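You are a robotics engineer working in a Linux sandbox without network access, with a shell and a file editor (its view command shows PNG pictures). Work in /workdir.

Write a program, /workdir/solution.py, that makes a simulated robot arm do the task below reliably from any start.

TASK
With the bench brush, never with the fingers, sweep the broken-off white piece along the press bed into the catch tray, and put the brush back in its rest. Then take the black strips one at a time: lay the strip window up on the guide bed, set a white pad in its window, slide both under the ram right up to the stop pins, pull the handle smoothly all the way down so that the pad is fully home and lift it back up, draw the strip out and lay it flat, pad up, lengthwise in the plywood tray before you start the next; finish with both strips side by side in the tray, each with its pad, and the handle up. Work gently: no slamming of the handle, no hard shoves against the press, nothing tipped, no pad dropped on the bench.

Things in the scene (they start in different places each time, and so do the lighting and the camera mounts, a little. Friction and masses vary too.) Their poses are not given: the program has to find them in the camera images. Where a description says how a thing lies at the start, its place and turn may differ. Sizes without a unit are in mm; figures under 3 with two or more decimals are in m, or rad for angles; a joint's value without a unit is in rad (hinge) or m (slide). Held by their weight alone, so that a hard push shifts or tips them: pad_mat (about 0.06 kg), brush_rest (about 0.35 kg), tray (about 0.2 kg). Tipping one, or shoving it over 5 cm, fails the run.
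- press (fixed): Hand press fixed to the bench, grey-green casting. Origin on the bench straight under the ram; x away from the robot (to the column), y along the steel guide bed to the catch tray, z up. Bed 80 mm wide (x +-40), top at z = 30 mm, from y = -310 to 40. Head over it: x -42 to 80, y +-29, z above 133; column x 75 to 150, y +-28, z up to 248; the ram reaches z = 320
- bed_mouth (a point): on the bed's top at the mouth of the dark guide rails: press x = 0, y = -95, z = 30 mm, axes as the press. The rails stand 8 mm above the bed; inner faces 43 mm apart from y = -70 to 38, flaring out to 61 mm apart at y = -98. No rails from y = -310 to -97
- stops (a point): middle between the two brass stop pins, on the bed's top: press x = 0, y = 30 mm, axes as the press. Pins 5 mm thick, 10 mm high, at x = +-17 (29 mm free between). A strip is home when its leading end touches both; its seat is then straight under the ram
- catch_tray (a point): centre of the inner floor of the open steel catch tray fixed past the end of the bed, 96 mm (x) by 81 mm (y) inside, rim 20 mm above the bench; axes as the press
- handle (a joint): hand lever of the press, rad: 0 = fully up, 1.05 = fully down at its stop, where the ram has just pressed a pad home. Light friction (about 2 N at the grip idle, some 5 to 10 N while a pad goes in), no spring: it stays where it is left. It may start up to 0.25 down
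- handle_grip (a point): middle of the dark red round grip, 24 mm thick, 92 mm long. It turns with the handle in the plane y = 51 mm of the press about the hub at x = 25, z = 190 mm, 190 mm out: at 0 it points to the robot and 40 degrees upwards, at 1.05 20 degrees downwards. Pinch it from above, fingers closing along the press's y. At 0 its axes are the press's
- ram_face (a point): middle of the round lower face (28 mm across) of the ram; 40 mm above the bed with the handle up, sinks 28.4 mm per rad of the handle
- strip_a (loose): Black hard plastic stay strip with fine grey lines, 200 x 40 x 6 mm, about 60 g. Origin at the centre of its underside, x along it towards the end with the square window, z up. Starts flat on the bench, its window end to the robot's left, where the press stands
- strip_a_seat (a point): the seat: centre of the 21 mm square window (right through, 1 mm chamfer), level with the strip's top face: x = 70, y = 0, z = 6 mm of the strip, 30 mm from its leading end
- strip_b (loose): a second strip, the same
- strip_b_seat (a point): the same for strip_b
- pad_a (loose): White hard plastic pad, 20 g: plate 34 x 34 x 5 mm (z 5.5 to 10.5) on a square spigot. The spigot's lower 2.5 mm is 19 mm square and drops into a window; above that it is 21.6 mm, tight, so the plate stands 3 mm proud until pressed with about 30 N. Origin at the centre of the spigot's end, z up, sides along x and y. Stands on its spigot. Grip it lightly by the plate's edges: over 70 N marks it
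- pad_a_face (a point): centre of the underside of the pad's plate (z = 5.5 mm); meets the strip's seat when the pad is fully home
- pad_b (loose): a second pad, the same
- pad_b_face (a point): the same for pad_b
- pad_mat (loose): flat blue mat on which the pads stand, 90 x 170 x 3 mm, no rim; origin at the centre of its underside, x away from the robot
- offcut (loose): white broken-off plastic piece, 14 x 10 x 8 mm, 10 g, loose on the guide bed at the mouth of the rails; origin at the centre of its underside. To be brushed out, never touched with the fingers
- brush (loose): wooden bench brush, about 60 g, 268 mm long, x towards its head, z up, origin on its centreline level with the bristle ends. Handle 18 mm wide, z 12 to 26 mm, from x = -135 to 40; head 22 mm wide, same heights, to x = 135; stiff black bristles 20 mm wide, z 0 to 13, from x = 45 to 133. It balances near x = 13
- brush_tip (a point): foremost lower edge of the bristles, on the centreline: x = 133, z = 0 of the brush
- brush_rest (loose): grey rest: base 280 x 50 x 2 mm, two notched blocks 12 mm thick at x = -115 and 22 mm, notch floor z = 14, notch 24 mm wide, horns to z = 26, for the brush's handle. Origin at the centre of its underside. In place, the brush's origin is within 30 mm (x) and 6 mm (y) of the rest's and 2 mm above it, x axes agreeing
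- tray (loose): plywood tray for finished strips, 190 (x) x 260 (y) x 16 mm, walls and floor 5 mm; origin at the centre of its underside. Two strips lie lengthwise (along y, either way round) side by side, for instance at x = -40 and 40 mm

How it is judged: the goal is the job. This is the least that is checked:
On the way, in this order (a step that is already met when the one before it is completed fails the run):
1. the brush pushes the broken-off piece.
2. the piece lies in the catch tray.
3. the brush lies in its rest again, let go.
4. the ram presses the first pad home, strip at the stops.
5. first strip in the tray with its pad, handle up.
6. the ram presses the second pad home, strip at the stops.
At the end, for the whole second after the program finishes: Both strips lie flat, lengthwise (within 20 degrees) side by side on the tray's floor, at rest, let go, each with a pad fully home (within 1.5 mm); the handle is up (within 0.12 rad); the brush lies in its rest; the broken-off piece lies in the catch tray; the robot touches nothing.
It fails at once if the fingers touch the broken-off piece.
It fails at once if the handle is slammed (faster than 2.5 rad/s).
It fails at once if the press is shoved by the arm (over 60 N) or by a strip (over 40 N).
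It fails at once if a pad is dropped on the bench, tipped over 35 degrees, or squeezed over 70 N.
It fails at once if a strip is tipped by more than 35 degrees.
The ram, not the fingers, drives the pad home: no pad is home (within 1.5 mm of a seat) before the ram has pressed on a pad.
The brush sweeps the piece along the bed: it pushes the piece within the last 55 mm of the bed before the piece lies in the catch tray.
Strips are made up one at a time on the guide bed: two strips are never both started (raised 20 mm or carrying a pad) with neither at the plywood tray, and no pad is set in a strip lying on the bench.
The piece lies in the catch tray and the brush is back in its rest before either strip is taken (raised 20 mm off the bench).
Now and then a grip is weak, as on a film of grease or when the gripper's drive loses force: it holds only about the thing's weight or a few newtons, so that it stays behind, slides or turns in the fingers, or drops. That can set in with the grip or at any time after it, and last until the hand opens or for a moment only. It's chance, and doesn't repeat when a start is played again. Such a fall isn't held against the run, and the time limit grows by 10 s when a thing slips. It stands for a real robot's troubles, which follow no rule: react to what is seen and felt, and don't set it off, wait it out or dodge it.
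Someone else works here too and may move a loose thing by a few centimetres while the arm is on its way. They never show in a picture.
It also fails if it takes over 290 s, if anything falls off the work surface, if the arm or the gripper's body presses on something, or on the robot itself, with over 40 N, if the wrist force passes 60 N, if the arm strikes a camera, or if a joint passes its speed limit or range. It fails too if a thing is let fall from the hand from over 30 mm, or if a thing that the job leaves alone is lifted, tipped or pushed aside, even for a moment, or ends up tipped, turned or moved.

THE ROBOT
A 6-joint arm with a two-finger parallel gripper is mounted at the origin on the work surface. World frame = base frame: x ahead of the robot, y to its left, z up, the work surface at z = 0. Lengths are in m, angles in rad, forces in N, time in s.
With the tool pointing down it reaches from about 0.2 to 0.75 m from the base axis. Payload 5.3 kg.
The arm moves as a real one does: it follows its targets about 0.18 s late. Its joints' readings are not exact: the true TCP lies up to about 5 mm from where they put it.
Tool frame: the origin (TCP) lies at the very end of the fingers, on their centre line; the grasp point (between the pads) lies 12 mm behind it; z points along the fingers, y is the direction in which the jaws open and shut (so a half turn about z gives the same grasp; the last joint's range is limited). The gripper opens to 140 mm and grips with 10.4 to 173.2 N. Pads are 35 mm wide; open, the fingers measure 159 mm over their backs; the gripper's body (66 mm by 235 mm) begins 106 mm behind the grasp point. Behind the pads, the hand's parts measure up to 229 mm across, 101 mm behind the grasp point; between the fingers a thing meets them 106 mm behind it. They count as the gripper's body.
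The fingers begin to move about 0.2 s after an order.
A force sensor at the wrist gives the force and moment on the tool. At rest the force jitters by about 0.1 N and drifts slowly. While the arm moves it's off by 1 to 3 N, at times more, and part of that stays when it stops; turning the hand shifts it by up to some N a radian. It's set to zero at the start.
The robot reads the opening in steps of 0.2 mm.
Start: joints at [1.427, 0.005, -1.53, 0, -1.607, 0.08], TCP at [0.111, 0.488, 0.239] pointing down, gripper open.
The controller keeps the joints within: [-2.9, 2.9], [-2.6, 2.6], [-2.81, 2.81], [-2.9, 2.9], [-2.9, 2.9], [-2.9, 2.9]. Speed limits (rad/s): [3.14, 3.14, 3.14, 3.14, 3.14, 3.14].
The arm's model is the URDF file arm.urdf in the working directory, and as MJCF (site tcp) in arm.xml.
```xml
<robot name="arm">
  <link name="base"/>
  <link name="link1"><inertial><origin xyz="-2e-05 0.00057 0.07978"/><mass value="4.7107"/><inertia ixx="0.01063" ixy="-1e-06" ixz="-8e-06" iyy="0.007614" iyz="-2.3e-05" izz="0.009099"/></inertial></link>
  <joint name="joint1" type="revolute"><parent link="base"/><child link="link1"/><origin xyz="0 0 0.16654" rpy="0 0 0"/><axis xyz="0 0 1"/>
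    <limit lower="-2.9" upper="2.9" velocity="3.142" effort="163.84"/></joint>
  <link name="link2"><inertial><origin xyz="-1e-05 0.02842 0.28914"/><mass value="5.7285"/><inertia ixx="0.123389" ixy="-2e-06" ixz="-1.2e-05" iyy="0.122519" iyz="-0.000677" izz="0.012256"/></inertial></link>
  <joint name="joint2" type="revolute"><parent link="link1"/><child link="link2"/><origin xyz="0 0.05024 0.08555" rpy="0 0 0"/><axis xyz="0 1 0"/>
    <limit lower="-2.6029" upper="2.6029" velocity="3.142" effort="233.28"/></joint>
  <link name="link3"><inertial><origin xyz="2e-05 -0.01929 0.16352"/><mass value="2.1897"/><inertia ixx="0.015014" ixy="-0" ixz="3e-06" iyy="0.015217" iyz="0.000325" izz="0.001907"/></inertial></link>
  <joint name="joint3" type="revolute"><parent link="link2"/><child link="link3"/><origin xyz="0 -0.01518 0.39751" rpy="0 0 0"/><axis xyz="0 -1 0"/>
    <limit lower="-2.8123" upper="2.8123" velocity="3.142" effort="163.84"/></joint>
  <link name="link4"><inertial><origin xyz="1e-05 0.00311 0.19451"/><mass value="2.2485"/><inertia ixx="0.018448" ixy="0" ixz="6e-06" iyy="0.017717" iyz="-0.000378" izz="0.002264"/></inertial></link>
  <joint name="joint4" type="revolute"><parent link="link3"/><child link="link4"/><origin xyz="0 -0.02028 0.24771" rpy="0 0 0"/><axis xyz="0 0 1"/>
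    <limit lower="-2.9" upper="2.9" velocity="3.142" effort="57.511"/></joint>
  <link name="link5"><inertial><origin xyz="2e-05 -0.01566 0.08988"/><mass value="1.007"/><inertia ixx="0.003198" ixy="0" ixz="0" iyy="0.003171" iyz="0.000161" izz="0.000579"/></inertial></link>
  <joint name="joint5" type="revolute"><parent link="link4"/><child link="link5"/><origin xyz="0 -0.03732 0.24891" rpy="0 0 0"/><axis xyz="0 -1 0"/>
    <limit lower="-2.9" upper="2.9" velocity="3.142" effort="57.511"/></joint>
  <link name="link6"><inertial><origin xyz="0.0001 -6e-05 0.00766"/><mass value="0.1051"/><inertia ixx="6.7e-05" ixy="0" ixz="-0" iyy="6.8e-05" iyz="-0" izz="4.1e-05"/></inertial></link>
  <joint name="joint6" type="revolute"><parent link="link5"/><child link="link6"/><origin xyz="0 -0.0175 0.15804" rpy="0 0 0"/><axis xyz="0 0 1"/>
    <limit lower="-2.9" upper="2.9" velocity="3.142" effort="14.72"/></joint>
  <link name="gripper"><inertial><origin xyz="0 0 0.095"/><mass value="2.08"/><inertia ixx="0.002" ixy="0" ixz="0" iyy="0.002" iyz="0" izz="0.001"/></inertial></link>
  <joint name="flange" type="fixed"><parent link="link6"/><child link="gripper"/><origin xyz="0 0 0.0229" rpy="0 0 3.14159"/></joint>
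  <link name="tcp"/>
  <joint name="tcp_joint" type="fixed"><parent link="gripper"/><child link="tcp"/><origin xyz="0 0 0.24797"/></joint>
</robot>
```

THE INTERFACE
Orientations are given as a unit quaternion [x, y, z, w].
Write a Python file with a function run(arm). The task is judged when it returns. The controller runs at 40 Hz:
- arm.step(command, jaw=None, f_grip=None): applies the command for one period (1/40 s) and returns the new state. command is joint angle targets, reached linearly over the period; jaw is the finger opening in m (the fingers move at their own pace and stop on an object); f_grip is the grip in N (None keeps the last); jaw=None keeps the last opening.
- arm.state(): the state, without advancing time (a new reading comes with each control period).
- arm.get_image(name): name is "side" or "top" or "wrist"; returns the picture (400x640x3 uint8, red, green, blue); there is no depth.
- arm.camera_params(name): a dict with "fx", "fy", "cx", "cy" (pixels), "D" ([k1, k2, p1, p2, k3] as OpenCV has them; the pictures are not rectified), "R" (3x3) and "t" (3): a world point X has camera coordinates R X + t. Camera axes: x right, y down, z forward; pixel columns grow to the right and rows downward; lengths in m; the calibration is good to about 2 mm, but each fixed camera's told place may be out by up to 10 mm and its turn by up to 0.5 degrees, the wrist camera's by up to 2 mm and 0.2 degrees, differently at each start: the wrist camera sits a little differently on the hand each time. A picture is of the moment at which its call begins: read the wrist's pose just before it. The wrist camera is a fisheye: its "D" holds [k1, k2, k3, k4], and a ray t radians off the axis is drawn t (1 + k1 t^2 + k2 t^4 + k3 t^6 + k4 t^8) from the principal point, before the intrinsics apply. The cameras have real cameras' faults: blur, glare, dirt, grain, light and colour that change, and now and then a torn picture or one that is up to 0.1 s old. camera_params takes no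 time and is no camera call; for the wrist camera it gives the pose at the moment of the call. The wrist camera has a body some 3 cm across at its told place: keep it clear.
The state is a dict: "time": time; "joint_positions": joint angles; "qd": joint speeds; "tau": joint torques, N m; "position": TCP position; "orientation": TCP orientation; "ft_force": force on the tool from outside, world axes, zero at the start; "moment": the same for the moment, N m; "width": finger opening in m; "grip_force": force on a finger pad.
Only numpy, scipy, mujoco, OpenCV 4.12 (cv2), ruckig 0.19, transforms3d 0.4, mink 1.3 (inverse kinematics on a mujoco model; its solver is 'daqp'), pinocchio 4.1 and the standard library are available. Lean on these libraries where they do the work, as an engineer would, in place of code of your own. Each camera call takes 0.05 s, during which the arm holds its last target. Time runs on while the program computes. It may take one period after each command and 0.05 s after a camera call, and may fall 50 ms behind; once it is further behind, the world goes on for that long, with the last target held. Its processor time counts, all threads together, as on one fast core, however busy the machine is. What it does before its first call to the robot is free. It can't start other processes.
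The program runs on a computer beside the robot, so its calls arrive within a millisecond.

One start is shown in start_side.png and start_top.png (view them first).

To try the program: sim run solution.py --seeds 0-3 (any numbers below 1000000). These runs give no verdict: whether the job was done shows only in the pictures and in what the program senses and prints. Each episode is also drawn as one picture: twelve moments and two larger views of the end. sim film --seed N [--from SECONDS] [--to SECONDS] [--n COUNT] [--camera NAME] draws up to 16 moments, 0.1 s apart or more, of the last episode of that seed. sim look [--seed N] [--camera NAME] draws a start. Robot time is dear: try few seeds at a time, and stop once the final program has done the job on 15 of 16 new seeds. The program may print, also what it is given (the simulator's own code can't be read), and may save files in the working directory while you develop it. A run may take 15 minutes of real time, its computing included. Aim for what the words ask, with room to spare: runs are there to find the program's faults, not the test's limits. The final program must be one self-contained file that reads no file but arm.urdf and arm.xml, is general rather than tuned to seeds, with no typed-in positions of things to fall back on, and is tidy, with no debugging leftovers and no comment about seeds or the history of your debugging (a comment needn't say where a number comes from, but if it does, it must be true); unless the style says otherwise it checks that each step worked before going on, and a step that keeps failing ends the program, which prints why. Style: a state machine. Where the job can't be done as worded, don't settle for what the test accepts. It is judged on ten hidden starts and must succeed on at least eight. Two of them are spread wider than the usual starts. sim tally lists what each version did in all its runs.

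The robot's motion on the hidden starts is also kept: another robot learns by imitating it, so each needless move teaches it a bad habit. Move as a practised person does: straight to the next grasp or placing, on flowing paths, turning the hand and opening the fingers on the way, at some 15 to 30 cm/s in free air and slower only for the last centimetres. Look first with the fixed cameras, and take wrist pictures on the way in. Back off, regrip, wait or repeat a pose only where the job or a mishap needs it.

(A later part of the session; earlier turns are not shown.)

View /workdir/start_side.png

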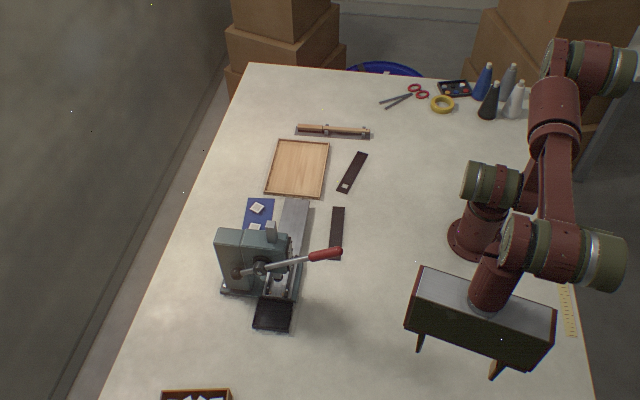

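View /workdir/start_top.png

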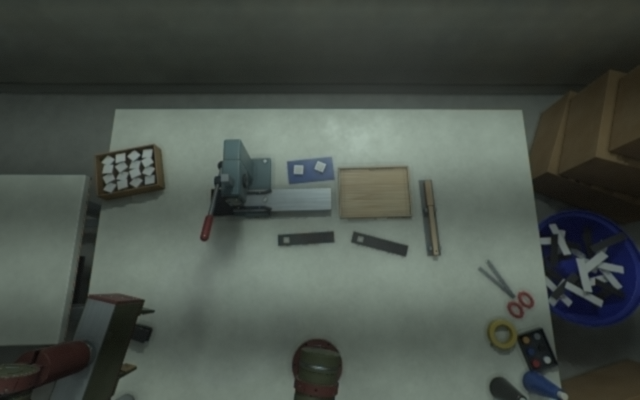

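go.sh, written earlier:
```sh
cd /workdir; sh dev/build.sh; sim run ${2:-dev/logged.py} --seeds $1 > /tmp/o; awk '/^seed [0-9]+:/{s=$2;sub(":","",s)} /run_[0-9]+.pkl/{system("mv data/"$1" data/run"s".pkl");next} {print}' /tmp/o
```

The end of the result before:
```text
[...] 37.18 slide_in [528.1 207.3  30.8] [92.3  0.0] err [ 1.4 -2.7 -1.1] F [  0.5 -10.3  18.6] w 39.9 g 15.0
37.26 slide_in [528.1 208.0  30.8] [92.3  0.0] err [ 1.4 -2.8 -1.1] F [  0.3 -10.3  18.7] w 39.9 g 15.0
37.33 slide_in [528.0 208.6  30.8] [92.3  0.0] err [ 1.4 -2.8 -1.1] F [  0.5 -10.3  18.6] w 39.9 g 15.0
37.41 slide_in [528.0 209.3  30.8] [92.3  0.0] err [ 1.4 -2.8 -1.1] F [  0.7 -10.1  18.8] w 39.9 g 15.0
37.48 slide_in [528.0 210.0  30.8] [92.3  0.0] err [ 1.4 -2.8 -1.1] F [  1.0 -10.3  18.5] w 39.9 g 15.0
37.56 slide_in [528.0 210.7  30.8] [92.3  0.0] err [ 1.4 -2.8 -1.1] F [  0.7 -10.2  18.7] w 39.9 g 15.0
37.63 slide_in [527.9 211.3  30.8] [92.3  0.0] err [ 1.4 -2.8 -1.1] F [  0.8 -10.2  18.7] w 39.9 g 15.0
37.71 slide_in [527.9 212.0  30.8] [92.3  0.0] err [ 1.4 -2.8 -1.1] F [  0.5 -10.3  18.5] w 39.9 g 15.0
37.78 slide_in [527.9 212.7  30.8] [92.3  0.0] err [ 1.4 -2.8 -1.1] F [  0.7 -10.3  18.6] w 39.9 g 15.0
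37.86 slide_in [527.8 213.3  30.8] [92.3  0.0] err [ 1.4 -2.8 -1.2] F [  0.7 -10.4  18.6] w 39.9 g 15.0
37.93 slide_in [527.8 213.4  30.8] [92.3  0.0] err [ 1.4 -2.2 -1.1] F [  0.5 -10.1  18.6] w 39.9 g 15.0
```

```bash
cd /workdir; cat > dev/ident.py <<'E'
import sys,numpy as np,pickle,mujoco,mink,cv2
from scipy.spatial.transform import Rotation
from scipy.signal import lfilter
shots,log=pickle.load(open('data/survey.pkl','rb'))
c=mink.Configuration(mujoco.MjModel.from_xml_path('arm.xml'));task=mink.FrameTask('tcp','site',1.,1.)
c.update(log[0][1]['joint_positions']);Q=[]
for p,s in log:
    task.set_target(mink.SE3.from_rotation_and_translation(mink.SO3.from_matrix(Rotation.from_euler('ZYX',[p[3],-p[4],np.pi]).as_matrix()),p[:3]))
    for _ in range(2):c.integrate_inplace(mink.solve_ik(c,[task],1.,'daqp',1e-8),1.)
    Q.append(c.q.copy())
Q=np.array(Q);T=np.array([s['time'] for p,s in log]);M=np.array([s['joint_positions'] for p,s in log]);TAU=np.array([s['tau'] for p,s in log])
Tk=np.r_[T,T-.025+1e-6];Qk=np.r_[Q,Q[:1],Q[:-1]];o=np.argsort(Tk);Tk,Qk=Tk[o],Qk[o]
tt=np.arange(0,T[-1],.001)
def sim(j,d,tau):
    u=np.interp(tt-d,Tk,Qk[:,j]);a=np.exp(-.001/tau);return np.interp(T,tt,lfilter([1-a],[1,-a],u-u[0])+u[0])
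from scipy.optimize import least_squares
H=200;img=np.full((H*6,1900,3),255,np.uint8)
for j in range(6):
    r=least_squares(lambda p:(sim(j,*p)-M[:,j])*1e3,[.07,.1],loss='soft_l1');print(j,r.x,np.abs(r.fun).max())
    y=sim(j,*r.x);e=(y-M[:,j])*1e3;v=np.gradient(y,T)
    X=(T*62).astype(int)
    for k in range(-4,5,2):cv2.line(img,(0,H*j+100+k*20),(1900,H*j+100+k*20),(200,200,200) if k else (0,0,0))
    cv2.polylines(img,[np.c_[X,H*j+100-e*20].astype(np.int32)],False,(0,0,255),2);cv2.polylines(img,[np.c_[X,H*j+100-np.tanh(v*8)*80].astype(np.int32)],False,(255,100,0))
cv2.imwrite('pics/a.png',img)
E
python dev/ident.py
```

View /workdir/pics/a.png

```text
0 [0.07276433 0.10572169] 5.379412636100533
1 [0.07861093 0.11584869] 8.107518165708386
2 [0.06485621 0.11794095] 7.7528631706607065
3 [-0.00726808  0.00550321] 1.1171204640847514
4 [0.06608686 0.11861724] 9.78548186375261
5 [0.05911017 0.11697106] 3.1810335176774007
```

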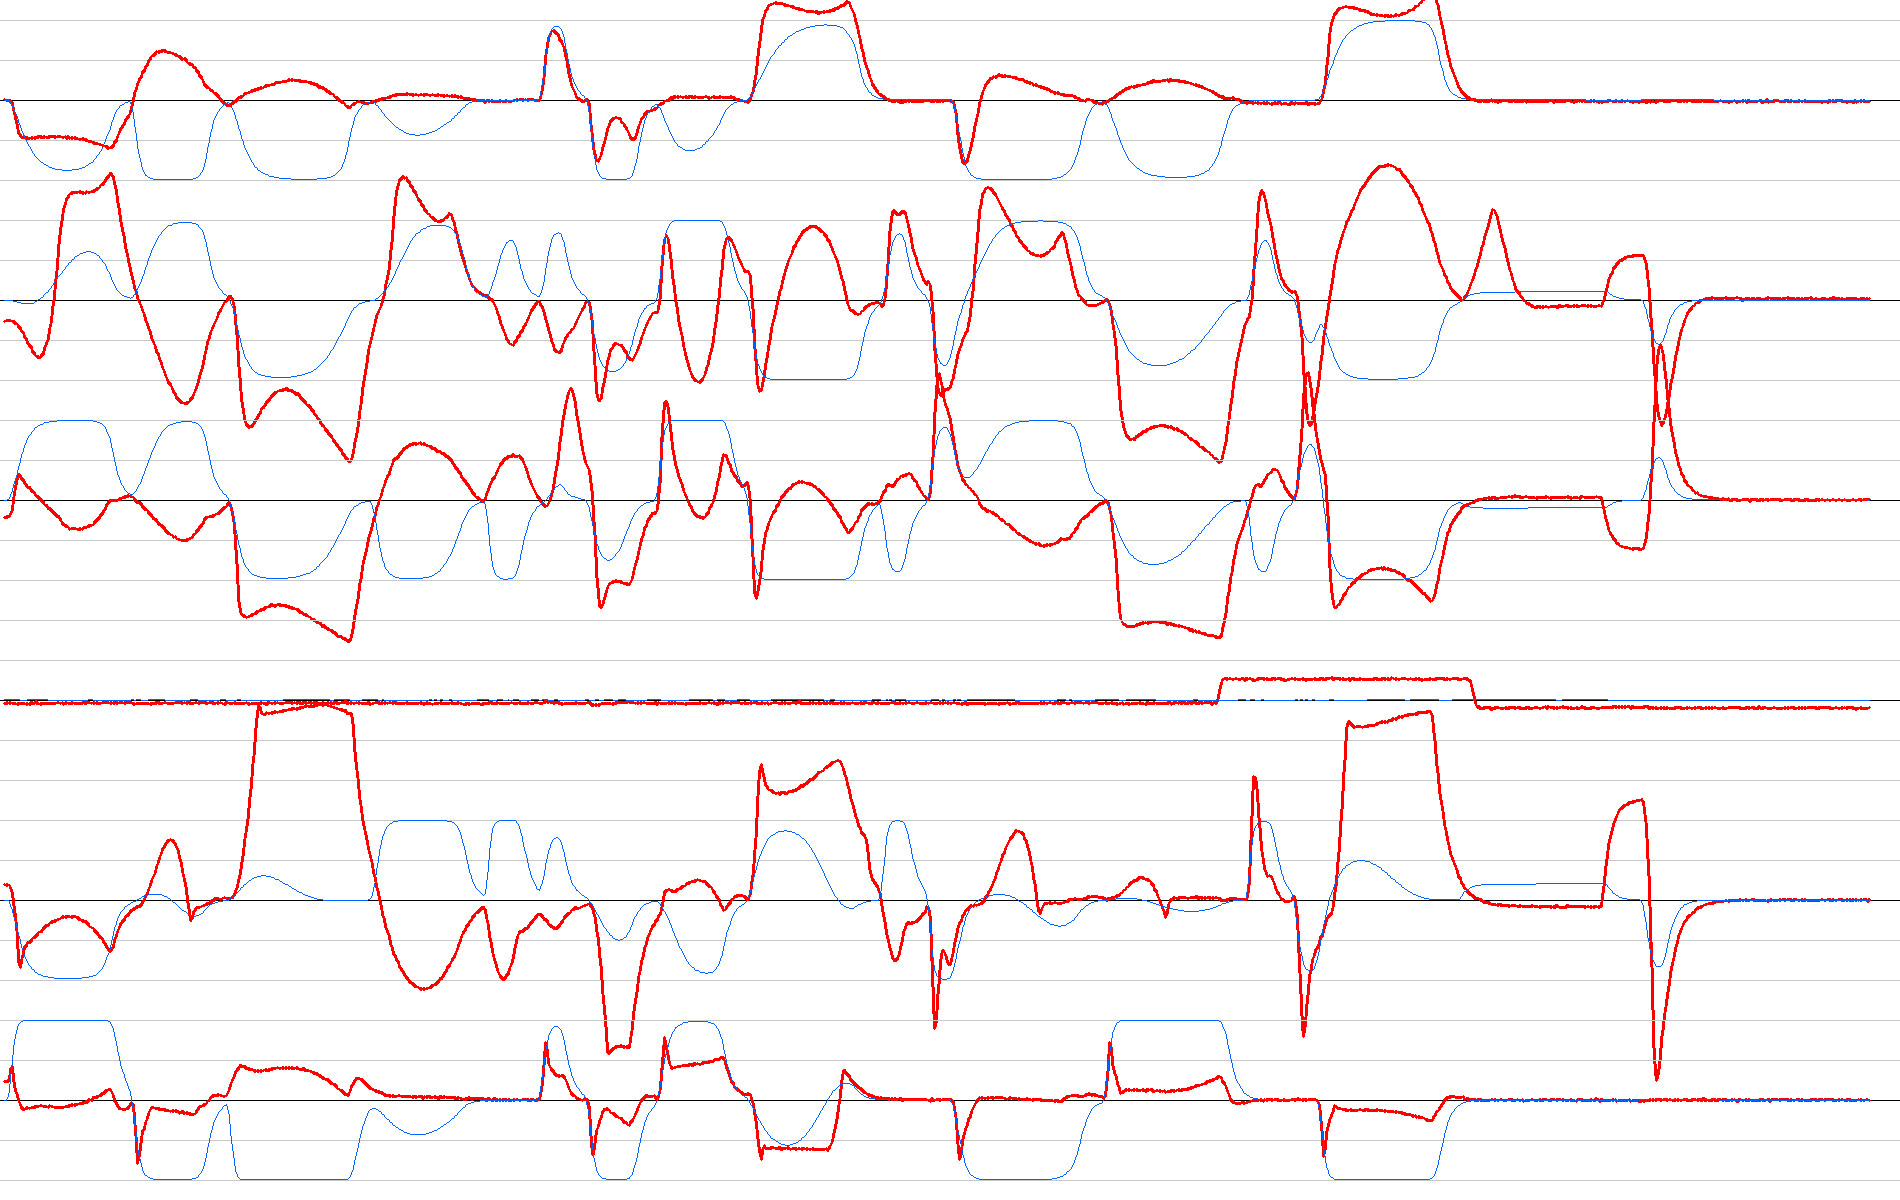

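```bash
cd /workdir; cat >> dev/ident.py <<'E'
dt=.005;tt=np.arange(0,T[-1],dt)
def model(d,tau,F,v0,dwell,ti,kv):
    U=np.stack([np.interp(tt-d,Tk,Qk[:,j]) for j in range(6)],1);a=np.exp(-dt/tau)
    R=lfilter([1-a],[1,-a],U-U[0],axis=0)+U[0];V=np.abs(np.gradient(U,dt,axis=0)).max(1)
    q=M[0].copy();I=np.zeros(6);out=np.empty_like(R);slow=0
    for k in range(len(tt)):
        slow=slow+dt if V[k]<v0 else 0
        if slow>dwell and not 25.85<tt[k]<26.6: I+=(R[k]-q)*dt/ti
        q=np.clip(q,R[k]+I-F,R[k]+I+F);out[k]=q
    return np.stack([np.interp(T,tt,out[:,j]) for j in range(6)],1)
m=T<25.8
best=None
for v0 in(.03,.06,.12):
  for dwell in(0,.1,.2,.3):
    f=lambda p:((model(p[0],p[1],np.array([p[2],p[3],p[4],.004,p[5],p[6]])*1e-3,v0,dwell,p[7],0)-M)[m][:,[0,1,2,4,5]]).ravel()*1e3
    r=least_squares(f,[.06,.105,2.5,4,3,4.7,1.5,.15],diff_step=1e-2,max_nfev=8);print(v0,dwell,np.round(r.x,3),np.sqrt(np.mean(r.fun**2)))
    if best is None or r.cost<best.cost:best=r
e=best.fun.reshape(-1,5);img[:]=255
for j in range(5):
    for k in range(-4,5,2):cv2.line(img,(0,H*j+100+k*20),(1900,H*j+100+k*20),(200,200,200) if k else (0,0,0))
    cv2.polylines(img,[np.c_[T[m]*62,H*j+100-e[:,j]*20].astype(np.int32)],False,(0,0,255),2)
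cv2.imwrite('pics/a.png',img[:1000])
E
time python dev/ident.py
```

```text
0 [0.07276433 0.10572169] 5.379412636100533
1 [0.07861093 0.11584869] 8.107518165708386
2 [0.06485621 0.11794095] 7.7528631706607065
3 [-0.00726808  0.00550321] 1.1171204640847514
4 [0.06608686 0.11861724] 9.78548186375261
5 [0.05911017 0.11697106] 3.1810335176774007
0.03 0 [0.046 0.13  2.148 4.188 2.976 3.88  1.04  0.024] 1.569272745242153
0.03 0.1 [0.067 0.11  1.818 3.794 2.54  3.036 0.687 0.245] 2.151005347132104
0.03 0.2 [0.068 0.109 1.736 3.77  2.471 3.051 0.627 0.171] 2.1758092331278243
0.03 0.3 [0.072 0.105 1.692 3.674 2.441 3.082 0.619 0.075] 2.194829150260797
0.06 0 [0.058 0.118 2.053 4.117 3.138 4.168 0.896 0.051] 1.354291555409275
0.06 0.1 [0.063 0.114 1.816 3.774 2.517 3.02  0.68  0.264] 2.1477964313068214
0.06 0.2 [0.072 0.105 1.775 3.692 2.528 3.154 0.633 0.191] 2.183019472836415
0.06 0.3 [0.067 0.11  1.703 3.666 2.504 3.099 0.606 0.115] 2.1811886974660193
0.12 0 [0.057 0.119 2.206 4.218 3.233 4.263 1.034 0.091] 1.1844641297647558
0.12 0.1 [0.059 0.118 2.004 3.711 2.746 3.388 0.813 0.017] 1.4346964662752926
0.12 0.2 [0.069 0.108 1.778 3.83  2.532 3.078 0.631 0.219] 2.115217738012912
0.12 0.3 [0.07  0.107 1.76  3.712 2.493 3.244 0.643 0.139] 2.1082486976767583

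real	0m25.572s
user	0m31.088s
sys	0m0.167s
```

```bash
cd /workdir; python - <<'E'
s=open('dev/ident.py').read()
s=s.replace("V=np.abs(np.gradient(U,dt,axis=0)).max(1)","V=np.abs(np.gradient(R if kv else U,dt,axis=0)).max(1)").replace("for v0 in(.03,.06,.12):","for v0,kv in((.2,0),(.3,0),(.05,1),(.1,1),(.15,1),(.2,1),(.3,1)):").replace("(0,.1,.2,.3)","(0,.1)").replace("p[7],0)","p[7],kv)").replace("print(v0,","print(v0,kv,").replace("max_nfev=8","max_nfev=14")
open('dev/ident.py','w').write(s)
E
python dev/ident.py | tail -14
```

View /workdir/pics/a.png

```text
0.2 0 0 [0.057 0.119 2.565 4.441 3.374 4.326 1.22  0.171] 0.9775742175320196
0.2 0 0.1 [0.061 0.115 2.673 4.206 3.237 4.17  1.278 0.088] 0.9435806993808946
0.3 0 0 [0.058 0.118 2.881 4.673 3.563 4.445 1.391 0.269] 0.8685711752624742
0.3 0 0.1 [0.061 0.116 2.894 4.569 3.489 4.283 1.416 0.205] 0.782354437026525
0.05 1 0 [0.069 0.109 1.747 3.643 2.407 2.959 0.627 0.226] 2.164007205215877
0.05 1 0.1 [0.068 0.109 1.685 3.596 2.36  2.938 0.603 0.157] 2.1889548362401707
0.1 1 0 [0.062 0.115 2.75  4.227 3.315 4.088 1.494 0.07 ] 1.0239458734703937
0.1 1 0.1 [0.067 0.111 1.926 3.756 2.892 3.399 0.819 0.028] 1.7352439364399033
0.15 1 0 [0.062 0.114 2.919 4.48  3.579 4.312 1.564 0.125] 0.7895499037497606
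0.15 1 0.1 [0.065 0.112 2.998 4.43  3.635 4.293 1.633 0.081] 0.9317577967601668
0.2 1 0 [0.062 0.115 3.038 4.754 3.769 4.458 1.586 0.181] 0.6963957781141247
0.2 1 0.1 [0.065 0.113 3.072 4.662 3.744 4.365 1.616 0.14 ] 0.8325083740973015
0.3 1 0 [0.06  0.117 3.53  5.386 4.396 4.997 1.775 0.248] 0.5676047353074827
0.3 1 0.1 [0.062 0.116 3.639 5.388 4.508 4.968 1.857 0.203] 0.5784029728086035
```

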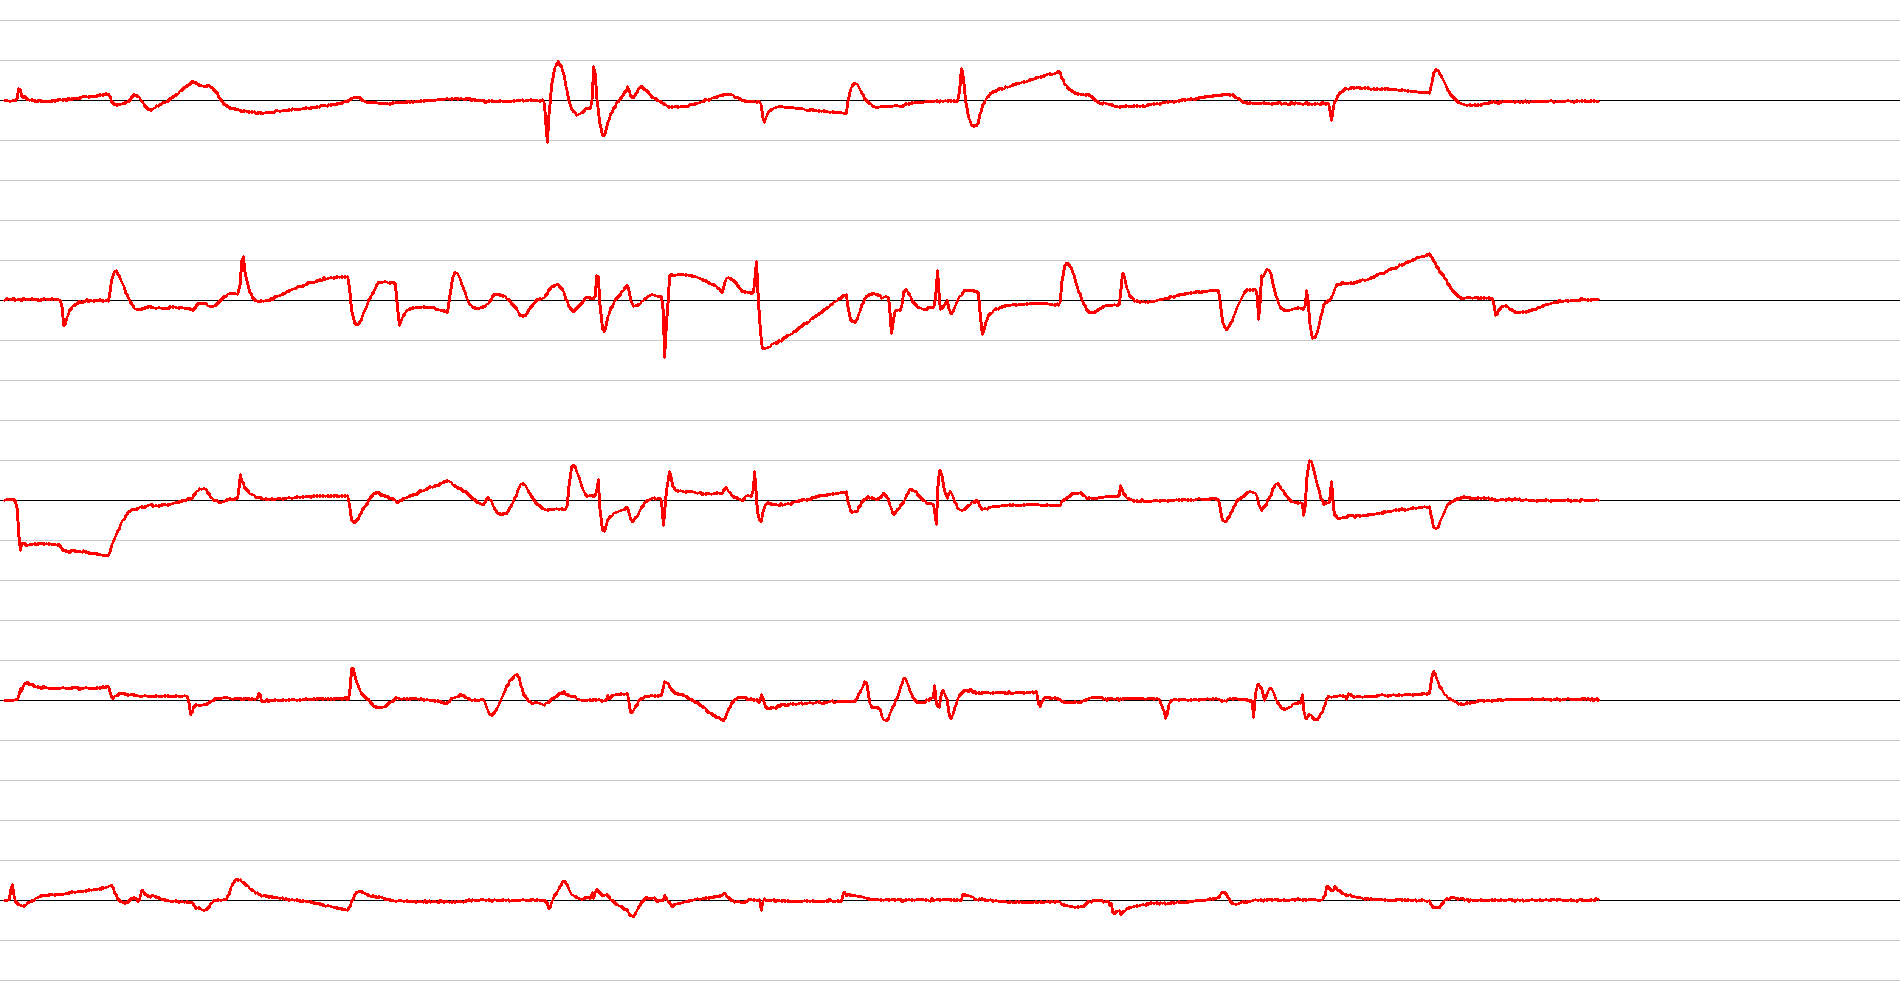

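```bash
cd /workdir; cat > dev/comp.py <<'E'
import sys,numpy as np,mujoco,mink;sys.path.insert(0,'dev')
from log import load
exec(open('dev/vis.py').read())
np.set_printoptions(precision=2,suppress=True,linewidth=200)
L=[t for t in load(1)['ticks'] if t[0]<38]
m=mujoco.MjModel.from_xml_path('arm.xml');c=mink.Configuration(m);task=mink.FrameTask('tcp','site',1.,1.);c.update(L[0][7]);Q=[];J=[]
for t in L:
    X=frame(*t[2]);X[:3,:3]=X[:3,:3]@np.diag([1,-1,-1]);task.set_target(mink.SE3.from_matrix(X))
    for _ in range(3):c.integrate_inplace(mink.solve_ik(c,[task],1.,'daqp',1e-8),1.)
    Q.append(c.q.copy());j=np.zeros((3,6));mujoco.mj_jacSite(m,c.data,j,None,0);J.append(j)
Q=np.array(Q);J=np.array(J);T=np.array([t[0] for t in L]);M=np.array([t[7] for t in L])
F0=np.array([3.5,5.4,4.4,4,5,1.8])*1e-3
def sim(K=0,ff=0,Fs=1,lead=.09,dz=4e-4,v0=.3):
    F=F0*Fs;dt=.005;q=Q[0].copy();r=q.copy();I=0*q;buf=[q.copy()]*12;last=q.copy();out=[];z=0*q;zl=0*q;tp=T[0]-.025;C=[]
    for k in range(len(T)):
        el=min(T[k]-tp,.075);dq=Q[k]-Q[max(k-1,0)]
        z=np.clip(z+dq/dz,-1,1)
        if np.abs(dq/el).max()<.3: zl+=(z-zl)*el/.25
        ideal=np.array([np.interp(tp-.095,T,Q[:,j]) for j in range(6)])
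        cmd=Q[k]+dq*lead/el+ff*F0*(z-zl)+K*np.clip(ideal-q,-.01,.01)
        n=round((T[k]-tp)/dt)
        for i in range(n):
            buf.append(last+(cmd-last)*np.clip((i+1-(n-5))/5,0,1));u=buf.pop(0);v=(u-r)/.117;r=r+v*dt
            if Fs and np.abs(v).max()<v0:I+=(r-q)*dt/.25
            q=np.clip(q,r+I-F,r+I+F)
        last=cmd;tp=T[k];out.append(q)
    return np.array(out)
ref=sim(Fs=0)
def rep(n,o):
    e=np.einsum('kij,kj->ki',J,o-ref)*1e3;sp=np.linalg.norm(np.gradient(np.array([t[2][:3] for t in L]),T,axis=0),axis=1)
    w=lambda a,b:np.abs(e[(T>a)&(T<b)]).max(0)
    print(f'{n:22}','slow rms',np.sqrt((e[sp<.03]**2).mean(0)),'pad',w(27.3,27.5),'slide',w(35.6,37),'sweep',w(9.3,11.3))
rep('real',M)
for kw in[{},dict(K=1),dict(ff=.8),dict(ff=1),dict(ff=.7,K=.6),dict(ff=.8,Fs=.6),dict(ff=.8,Fs=1.4),dict(ff=.7,K=.6,Fs=.6),dict(ff=.8,v0=.15),dict(ff=.8,dz=1.5e-3)]:rep(str(kw),sim(**kw))
E
python dev/comp.py
```

```text
real                   slow rms [1.08 1.06 1.54] pad [0.77 1.41 3.19] slide [1.69 2.9  1.14] sweep [4.58 5.2  3.06]
{}                     slow rms [0.76 0.69 1.21] pad [0.57 1.77 3.16] slide [2.11 0.75 2.34] sweep [4.89 4.51 2.79]
{'K': 1}               slow rms [0.59 0.59 0.87] pad [0.09 0.49 0.6 ] slide [1.31 1.27 1.71] sweep [4.89 3.81 1.72]
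{'ff': 0.8}            slow rms [0.29 0.43 0.57] pad [0.03 0.5  0.54] slide [1.43 0.64 1.67] sweep [2.64 2.27 1.44]
{'ff': 1}              slow rms [0.26 0.44 0.51] pad [0.03 0.09 0.1 ] slide [1.45 0.75 1.73] sweep [1.9  2.04 0.79]
{'ff': 0.7, 'K': 0.6}  slow rms [0.31 0.38 0.55] pad [0.02 0.12 0.11] slide [1.51 0.64 1.71] sweep [2.57 2.38 1.53]
{'ff': 0.8, 'Fs': 0.6} slow rms [0.26 0.42 0.47] pad [0.21 0.76 0.37] slide [1.19 0.75 1.06] sweep [1.23 1.09 1.06]
{'ff': 0.8, 'Fs': 1.4} slow rms [0.58 0.6  0.89] pad [0.38 1.09 2.02] slide [1.41 0.63 1.52] sweep [3.87 4.08 2.02]
{'ff': 0.7, 'K': 0.6, 'Fs': 0.6} slow rms [0.22 0.29 0.34] pad [0.11 0.41 0.28] slide [1.17 0.39 1.22] sweep [1.16 1.12 1.2 ]
{'ff': 0.8, 'v0': 0.15} slow rms [0.48 0.64 1.11] pad [0.11 0.28 0.51] slide [1.46 0.45 2.76] sweep [3.17 3.12 2.55]
{'ff': 0.8, 'dz': 0.0015} slow rms [0.36 0.52 0.59] pad [0.1  0.54 0.34] slide [1.22 0.52 1.7 ] sweep [2.93 2.32 1.65]
```

```bash
cd /workdir; cat > dev/ed.py <<'E'
def edit(path,*pairs):
    s=open('/workdir/dev/'+path).read()
    for a,b in zip(pairs[::2],pairs[1::2]):
        if isinstance(a,tuple):
            i=s.index(a[0]);j=s.index(a[1],i);s=s[:i]+b+s[j:]
        else:
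            assert s.count(a)==1,(s.count(a),a);s=s.replace(a,b)
    open('/workdir/dev/'+path,'w').write(s)
E
cat > /tmp/e.py <<'E'
import sys;sys.path.insert(0,'/workdir/dev')
from ed import edit
edit('p2_models.py',
("PADDED_STRIP =","PAD = "),'''PADDED_STRIP = Model("light", 7, mirrored(outline([(-100, -20), (45, -20)], 5.7, -1), 1) + 2 * STRIP_ENDS
                     + 2 * rectangle(17, 17, 12.5, 1, x=70), 5.0)
''',
("BASE_RIM =","PRESS_FOOT"),'''BASE_SIDES = outline([(-55, 0), (-55, -88)], 8, -1) + outline([(165, -88), (165, -35)], 13, -1)
BASE_FRONT = outline([(-54, -90), (-43, -90)], 10, -1) + outline([(65, -90), (165, -90)], 13, -1)
RAIL = (outline([(21.5, -15), (21.5, -70), (30.5, -98)], 35, -1)
        + outline([(30.5, -98), (39, -95)], 38, -1) + outline([(30.5, -68), (30.5, -15)], 38, -1))
SCREW = outline([(26.8 + 2.8 * np.cos(a), -55 + 2.8 * np.sin(a)) for a in np.linspace(0, 2 * np.pi, 7)], 39, 1)
SCREWS = Model("white", 2, mirrored(SCREW, 0))
BETWEEN_SCREWS = np.array([0, -0.055, 0])
PRESS_NEAR = Model("light", 6, mirrored(RAIL, 0) + BED_RIM + BASE_SIDES)
''',
"BED_RIM + BASE_RIM + outline([(-55, 40)","BED_RIM + BASE_SIDES + BASE_FRONT + outline([(-55, 40)")
edit('p1_vision.py',
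"def rectangle(half_x, half_y, z, sign):","def rectangle(half_x, half_y, z, sign, x=0):",
"[(-half_x, -half_y), (half_x, -half_y), (half_x, half_y), (-half_x, half_y)]","[(x - half_x, -half_y), (x + half_x, -half_y), (x + half_x, half_y), (x - half_x, half_y)]",
('def corners_of','# ---------------------------------------------------------------- edge'),'''def box_points(box, count=2):
    """A grid of points, in m, over a box given as (x0, x1, y0, y1, z0, z1) in mm."""
    axes = [np.linspace(low, high, count) for low, high in zip(box[0::2], box[1::2])]
    return np.stack(np.meshgrid(*axes), -1).reshape(-1, 3) * MM


''',
("    def hide(self","    def channel"),'''    def hide(self, pose, box):
        """Leave out what a box (mm) at a pose covers."""
        pixels = self.project(apply(pose, box_points(box, 3)))
        cv2.fillConvexPoly(self.clear, cv2.convexHull(np.round(pixels).astype(np.int32)), 0)

''')
edit('p3_job.py',
"TURN_RADIUS =","""JOINT_FRICTION = np.array([3.2, 4.9, 4.0, 4.5, 4.5, 1.6]) * 1e-3    # as target offsets, rad
FRICTION_LAG = 0.25     # how long the arm's own controller takes to make up for it when slow, s
TURN_RADIUS =""",
"        self.tare = np.zeros(3)\n","        self.tare = np.zeros(3)\n        self.direction, self.made_up = np.zeros(6), np.zeros(6)\n",
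("        before = self.joints.q\n","        self.forces.append"),'''        before = self.joints.q
        self.solve()
        command = self.led_target(self.joints.q - before, elapsed)
        self.state = self.arm.step(command, jaw=self.opening, f_grip=self.grip_force)
''',
"    def solve(self):",'''    def led_target(self, change, elapsed):
        """The joint target, led against the arm's lag and, after a reversal, against its friction."""
        self.direction = np.clip(self.direction + change / 4e-4, -1, 1)
        if np.abs(change).max() < 0.3 * elapsed:
            self.made_up += (self.direction - self.made_up) * elapsed / FRICTION_LAG
        return self.joints.q + change * SERVO_LAG / elapsed + JOINT_FRICTION * (self.direction - self.made_up)

    def solve(self):''',
"        self.pose = self.base.copy()\n        self.solve()\n","        self.pose = self.base.copy()\n",
"view.hide(apply(view.hand, corners_of((-19, 19, side * (half - 1), side * (half + 14), -1, 100))))","view.hide(view.hand, (-19, 19, side * (half - 1), side * (half + 14), -1, 100))",
"view.hide(apply(view.hand, corners_of((-24, 24, side * (half + 2), side * (half + 60), 98, 118))))","view.hide(view.hand, (-24, 24, side * (half + 2), side * (half + 60), 98, 118))",
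"corners_of(strip.solids[0])","box_points(strip.solids[0])",
"= model, solids, pose, width\n","= model, solids, pose, width\n        self.placed = None      # where the hand left it: more exact than a picture, unless it has been moved\n",
("    def find(self","    def align_fixed"),'''    def find(self, view, thing, guess, reach=0.05, turn=20):
        """A good fit of the thing near a guess, or None."""
        angles = turns(45, 7.5) if thing.model is PAD else turns(turn, 2.5)
        cell = 3 * MM if thing in (self.tray, self.mat) or reach > 0.07 else 2 * MM
        twins = [other for other in self.others(thing) if thing.width and other.width == thing.width]
        if thing.model is PADDED_STRIP:
            for box in PRESS_HEAD + PRESS_RAILS:
                view.hide(self.press.pose, box)
        for model in (thing.model, thing.model.either_way())[:1 + view.fisheye]:
            for score, pose in view.search(model, guess, reach, angles, cell, 1 + len(twins), 0.03):
                if any(gap(pose, twin.pose) < 0.025 for twin in twins):
                    continue
                fit = view.fit(model, self.settle(thing, pose), ON_PLANE)
                fit = view.fit(model, self.settle(thing, fit.pose), ON_PLANE, (2,))
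                if fit.support > 0.6 and score > 0.4 * fit.seen and fit.seen > (0.6 if thing.model is PAD else 0.2):
                    return fit
        return None

    def locate(self, view, thing, riders=(), **limits):
        """Update a thing's pose from a picture, and with it the riders that lie on it."""
        fit = self.find(view, thing, thing.pose, **limits)
        if fit is None:
            return False
        for rider in riders:
            if np.isfinite(thing.heights(rider.pose[None, :3, 3])[0]):
                rider.pose = fit.pose @ between(thing.pose, rider.pose)
        unmoved = thing.placed is not None and span(pose_vector(fit.pose) - pose_vector(thing.placed)) < 7 * MM
        thing.pose = self.settle(thing, thing.placed) if unmoved else fit.pose
        return True

    def locate_press(self, view):
        """Update the press: its place from the rails' two screws, which shadows do not shift, its turn from its edges."""
        pose = self.press.pose
        if not self.press_seen_near:
            pose = view.search(PRESS_NEAR, pose, 0.035, turns(2, 2), 2.5 * MM)[0][1]
            pose = view.fit(PRESS_NEAR, pose, ON_PLANE).pose
        pose = pose @ frame(*BETWEEN_SCREWS)
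        screws = SCREWS.about(BETWEEN_SCREWS)
        score, guess = view.search(screws, pose, 9 * MM, [0.0], 0.7 * MM)[0]
        anchor = view.fit(screws, guess, (MM, MM, 0, 0, 0, 0), (1.5,))
        anchored = score > 0.3 and anchor.support > 0.7
        if not anchored and self.press_seen_near:
            return False
        fit = view.fit(PRESS_NEAR.about(BETWEEN_SCREWS), anchor.pose if anchored else pose, (0, 0, 0, 0.01, 0, 0))
        if fit.support > 0.5:
            self.press.pose = fit.pose @ frame(*-BETWEEN_SCREWS)
        return fit.support > 0.5

''',
("    def locate_window_end","    def confirm"),'''    def locate_window_end(self, view):
        """Check on the strip on the bed when the hand hides all but its window end."""
        expected = self.strip.pose @ frame(0.085)
        fit = view.fit(STRIP_NOSE, expected, (3 * MM, 3 * MM, 0, 0.01, 0, 0), (6, 4, 2))
        return (fit.support > 0.55 and gap(fit.pose, expected) < 5 * MM) or self.locate(view, self.strip)

''',
("    def close_in","            if not observe"),'''    def close_in(self, aim, observe, known=False, tolerance=2.5 * MM):
        """Come down to aim(), steering by wrist pictures until one agrees with what was known before it."""
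        robot = self.robot
        last = aim()
        robot.go(last, NEAR, 0.05)
        for _ in range(8):
            robot.arrive_over(0.4 * tolerance if known else 7 * MM)
''',
"            if seen and span(","            if known and span(",
"last, seen = hand, True","last, known = hand, True",
"        self.close_in(aim, observe)\n","        self.close_in(aim, observe, thing.placed is not None)\n",
("        tilts = (0.0,)","    def draw_back"),'''        freedom = (3 * MM, 0.5 * MM, 0, 0, 0 if thing.model is PAD else 0.02, 0)
        fit = view.fit(model, expected @ frame(*pivot), freedom, (6, 3, 2))
        if fit.support < 0.5 and thing.model is not PAD:
            tilted = [view.fit(model, expected @ frame(*pivot, 0, tilt), freedom) for tilt in (0.12, 0.24, -0.12)]
            fit = max([fit] + tilted, key=lambda fit: fit.support)
        change = between(expected, fit.pose @ frame(*-pivot))
        view.hide(expected, np.add(thing.solids[0], (-3, 3, -2, 2, 0, 0)))
        if fit.support > 0.7:
            if abs(pitch_of(change)) > 0.07:
                self.robot.brake()
                raise Mishap("it has turned in the fingers", take_afresh=True)
            self.held = self.held @ frame(change[0, 3])
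        return fit.support > 0.5

''',
"        self.robot.grip(self.target.width, force)\n","        self.robot.grip(self.target.width, force)\n        self.target.placed = None\n",
"home(), 0.020)), observe, 1.5 * MM)","home(), 0.020)), observe, tolerance=1.5 * MM)",
"slot(), 0.020)), observe, 4 * MM)","slot(), 0.020)), observe, tolerance=4 * MM)",
("        self.close_in(lambda: self.holding_at(raised(place()","        if abs(high)"),'''        self.robot.finish(0.12)
        self.check_grip(self.robot.look())
        self.robot.finish(0.02)
        high = self.set_down(place(), 3 * MM)
''',
"        self.strip.pose = self.settle(self.strip, self.strip.pose)\n","        self.strip.pose = self.strip.placed = self.settle(self.strip, self.strip.pose)\n",
"return np.abs(offset[:2, 3]).max() < 1.7 * MM and abs(wrap(heading(offset), QUARTER)) < 0.12","leeway = 3 * MM if high < 1.3 * MM else 1.6 * MM\n            return np.abs(offset[:2, 3]).max() < leeway and abs(wrap(heading(offset), QUARTER)) < 0.12",
"self.locate_window_end(view), 0.7 * MM)\n        self.set_down(seat(), 3.5 * MM, 0.006)","self.locate_window_end(view), True, 1.5 * MM)\n        high = self.set_down(seat(), 5 * MM, 0.007)",
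"self.strip.pose = level(robot.hand @ self.held, self.floor + BED)","self.strip.pose = self.strip.placed = level(robot.hand @ self.held, self.floor + BED)",
"STRIP_HOME, 0.6 * MM)","STRIP_HOME, 1.0 * MM)",
"        robot.yielding = np.diag([0.0, 1.0, 0.0])\n        robot.go(self.holding_at(home","        robot.yielding = np.diag([0.0, 1.0, 1.0])\n        robot.go(self.holding_at(home",
"grasp() @ frame(z=0.045), observe)","grasp() @ frame(z=0.045), observe, True, 5 * MM)",
("PRESS_TALL =","TRAY_SOLIDS"),'''PRESS_HEAD = [(-46, 80, -29, 29, 133, 248), (-14, 14, -14, 14, 60, 320)]
PRESS_TALL = PRESS_HEAD + [(75, 150, -28, 28, 0, 248), (-170, 90, 39, 63, 150, 355)]
PRESS_RAILS = [(18, 39, -98, 38, 30, 38), (-39, -18, -98, 38, 30, 38)]
PRESS_SOLIDS = [(-40, 40, -310, 40, 0, 30), (-55, 165, -90, 40, 0, 15), (-50, 50, 40, 126, 0, 20),
                (21, 39, -98, 38, 30, 38), (-39, -21, -98, 38, 30, 38)]
''',
"        early, extra = (5 * MM, 6 * MM) if on_bench","        early, extra = (4.5 * MM, 6 * MM) if on_bench",
)
edit('p4_log.py',"f=v.rec['fits'][-1][1]; say('    press',r,P(f.pose),'s%.2f v%.2f'%f[1:])","say('    press',r,P(s.press.pose),['%s %.2f'%(f[0][:3],f[1][1]) for f in v.rec['fits'][-2:]],'sc %.2f'%CUR['sc'])",
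"wrapm(View,'fit',_fit)","wrapm(View,'fit',_fit)\nwrapm(View,'search',lambda v,r,*a: CUR.update(sc=r[0][0]))",
"'s%.2f v%.2f'%r[1:]) if r","'s%.2f v%.2f sc%.2f'%(*r[1:],CUR['sc'])) if r")
E
python /tmp/e.py; sh dev/go.sh 1; python dev/log.py 1
```

```text
seed 1: ran (25.78 s, 0.18 s of it while the program computed)
  peaks (forces smoothed over 0.04 s; joint_speed as a share of its limit): {'wrist_N': 29.37, 'joint_speed': 0.37}
  printed:
    7.2 sweep: it has turned in the fingers; trying again.
    16.4 sweep: the brush met resistance; trying again.
    20.4 sweep: the brush met resistance; trying again.
    24.5 Stopped: sweep keeps failing: the brush met resistance.
seed 1 drawn, picture: /workdir/pics/film_24_1.png
1 run
  0.00 == survey
  0.00   view 0 ('top', 3)
  0.00   view 1 ('side', 3)
  0.48   view 2 ()
  0.53   view 3 ()
  0.58   view 4 ()
  0.58     fix (-0.5 0.5 -0.2 y0.00 p0.00)
  0.58 == take_brush
  4.08   view 5 ()
  4.08     find REST ('(466.9 -350.5 0.0 y1.69 p-0.00)', 's0.94 v0.69 sc0.47')
  4.08     find BRUSH ('(469.5 -349.7 2.0 y1.43 p-0.00)', 's1.00 v0.64 sc0.56')
  4.41   view 6 ()
  4.41     find REST ('(466.9 -350.4 0.0 y1.72 p-0.00)', 's0.94 v0.59 sc0.38')
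  4.41     find BRUSH ('(469.4 -349.5 2.0 y1.50 p-0.00)', 's0.97 v0.69 sc0.61')
  5.33     held (8.6 0.0 -12.9 y0.00 p17.74) w 18.0
  5.33 == sweep
  6.16   view 7 ()
  6.16     grip True (8.6 0.0 -12.9 y0.00 p17.74) [('(1.4 0.9 -0.4 y-0.00 p18.43)', '0.67')]
  6.66   view 8 ()
  6.66     grip True (9.5 0.0 -13.2 y0.00 p17.74) [('(1.0 0.4 -0.3 y0.00 p18.35)', '0.74')]
  7.16   view 9 ()
  7.16 ** sweep: it has turned in the fingers; trying again.
  7.16 == recover
  9.31     feel True (501.9 -52.7 26.5 y61.06 p-17.74)
 10.96   view 10 ()
 10.96     find BRUSH ('(515.6 -33.0 4.0 y60.28 p-0.00)', 's0.72 v1.00 sc0.63')
 10.96     find BRUSH ('(512.8 -37.5 4.0 y60.31 p-0.00)', 's0.67 v1.00 sc0.65')
 10.96     find BRUSH ('(512.8 -37.5 4.0 y60.30 p-0.00)', 's0.67 v1.00 sc0.62')
 10.96 == take_brush
 11.56   view 11 ()
 11.56     find BRUSH ('(515.9 -30.6 4.0 y59.88 p-0.00)', 's0.75 v0.81 sc0.54')
 11.71   view 12 ()
 11.71     find BRUSH ('(515.6 -30.8 4.0 y59.82 p-0.00)', 's0.74 v0.72 sc0.50')
 12.61     held (8.1 0.0 -13.4 y0.00 p17.82) w 18.0
 12.61 == sweep
 13.78   view 13 ()
 13.78     grip True (8.1 0.0 -13.4 y0.00 p17.82) [('(3.8 -0.3 -1.2 y0.00 p16.91)', '0.55')]
 13.78     press True (521.5 357.6 0.0 y2.73 p-0.00) ['SCR 1.00', 'PRE 0.68'] sc 0.57
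 13.78     spots 1.36
 13.78     piece [ -2. -75.]
 14.03   view 14 ()
 14.03     grip True (8.1 0.0 -13.4 y0.00 p17.82) [('(3.3 -0.2 -1.1 y-0.00 p17.09)', '0.66')]
 14.03     press True (522.8 356.6 0.0 y2.46 p-0.00) ['SCR 1.00', 'PRE 0.80'] sc 0.66
 14.03     spots 1.37
 14.03     piece [ -2. -76.]
 15.03     feel False (531.7 101.8 35.5 y92.43 p-17.83)
 15.03     high -4.79
 16.43 ** sweep: the brush met resistance; trying again.
 16.83 == sweep
 17.68   view 15 ()
 17.68     grip True (8.1 0.0 -13.4 y0.00 p17.82) [('(2.5 -0.3 -0.8 y0.00 p17.19)', '0.59')]
 17.68     press True (522.9 355.9 0.0 y2.55 p-0.00) ['SCR 1.00', 'PRE 0.79'] sc 0.67
 17.68     spots 1.15
 17.68     piece [ -2. -76.]
 18.01   view 16 ()
 18.01     grip True (8.1 0.0 -13.4 y0.00 p17.82) [('(2.1 -0.2 -0.7 y0.00 p17.30)', '0.58')]
 18.01     press True (523.0 356.9 0.0 y2.23 p-0.00) ['SCR 1.00', 'PRE 0.85'] sc 0.65
 18.01     spots 1.20
 18.01     piece [ -2. -75.]
 19.01     feel False (530.8 102.5 35.4 y92.24 p-17.82)
 19.01     high -4.89
 20.43 ** sweep: the brush met resistance; trying again.
 20.83 == sweep
 21.71   view 17 ()
 21.71     grip True (8.1 0.0 -13.4 y0.00 p17.82) [('(1.5 -0.4 -0.5 y0.00 p17.34)', '0.62')]
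 21.71     press True (523.1 355.8 0.0 y2.37 p-0.00) ['SCR 1.00', 'PRE 0.79'] sc 0.68
 21.71     spots 1.16
 21.71     piece [ -2. -76.]
 22.03   view 18 ()
 22.03     grip True (8.1 0.0 -13.4 y0.00 p17.82) [('(1.2 -0.2 -0.4 y-0.00 p17.48)', '0.60')]
 22.03     press True (522.6 356.8 0.0 y2.55 p-0.00) ['SCR 1.00', 'PRE 0.78'] sc 0.66
 22.03     spots 1.23
 22.03     piece [ -2. -76.]
 23.03     feel False (531.8 102.3 35.5 y92.57 p-17.82)
 23.03     high -4.81
 24.48 ** Stopped: sweep keeps failing: the brush met resistance.
```

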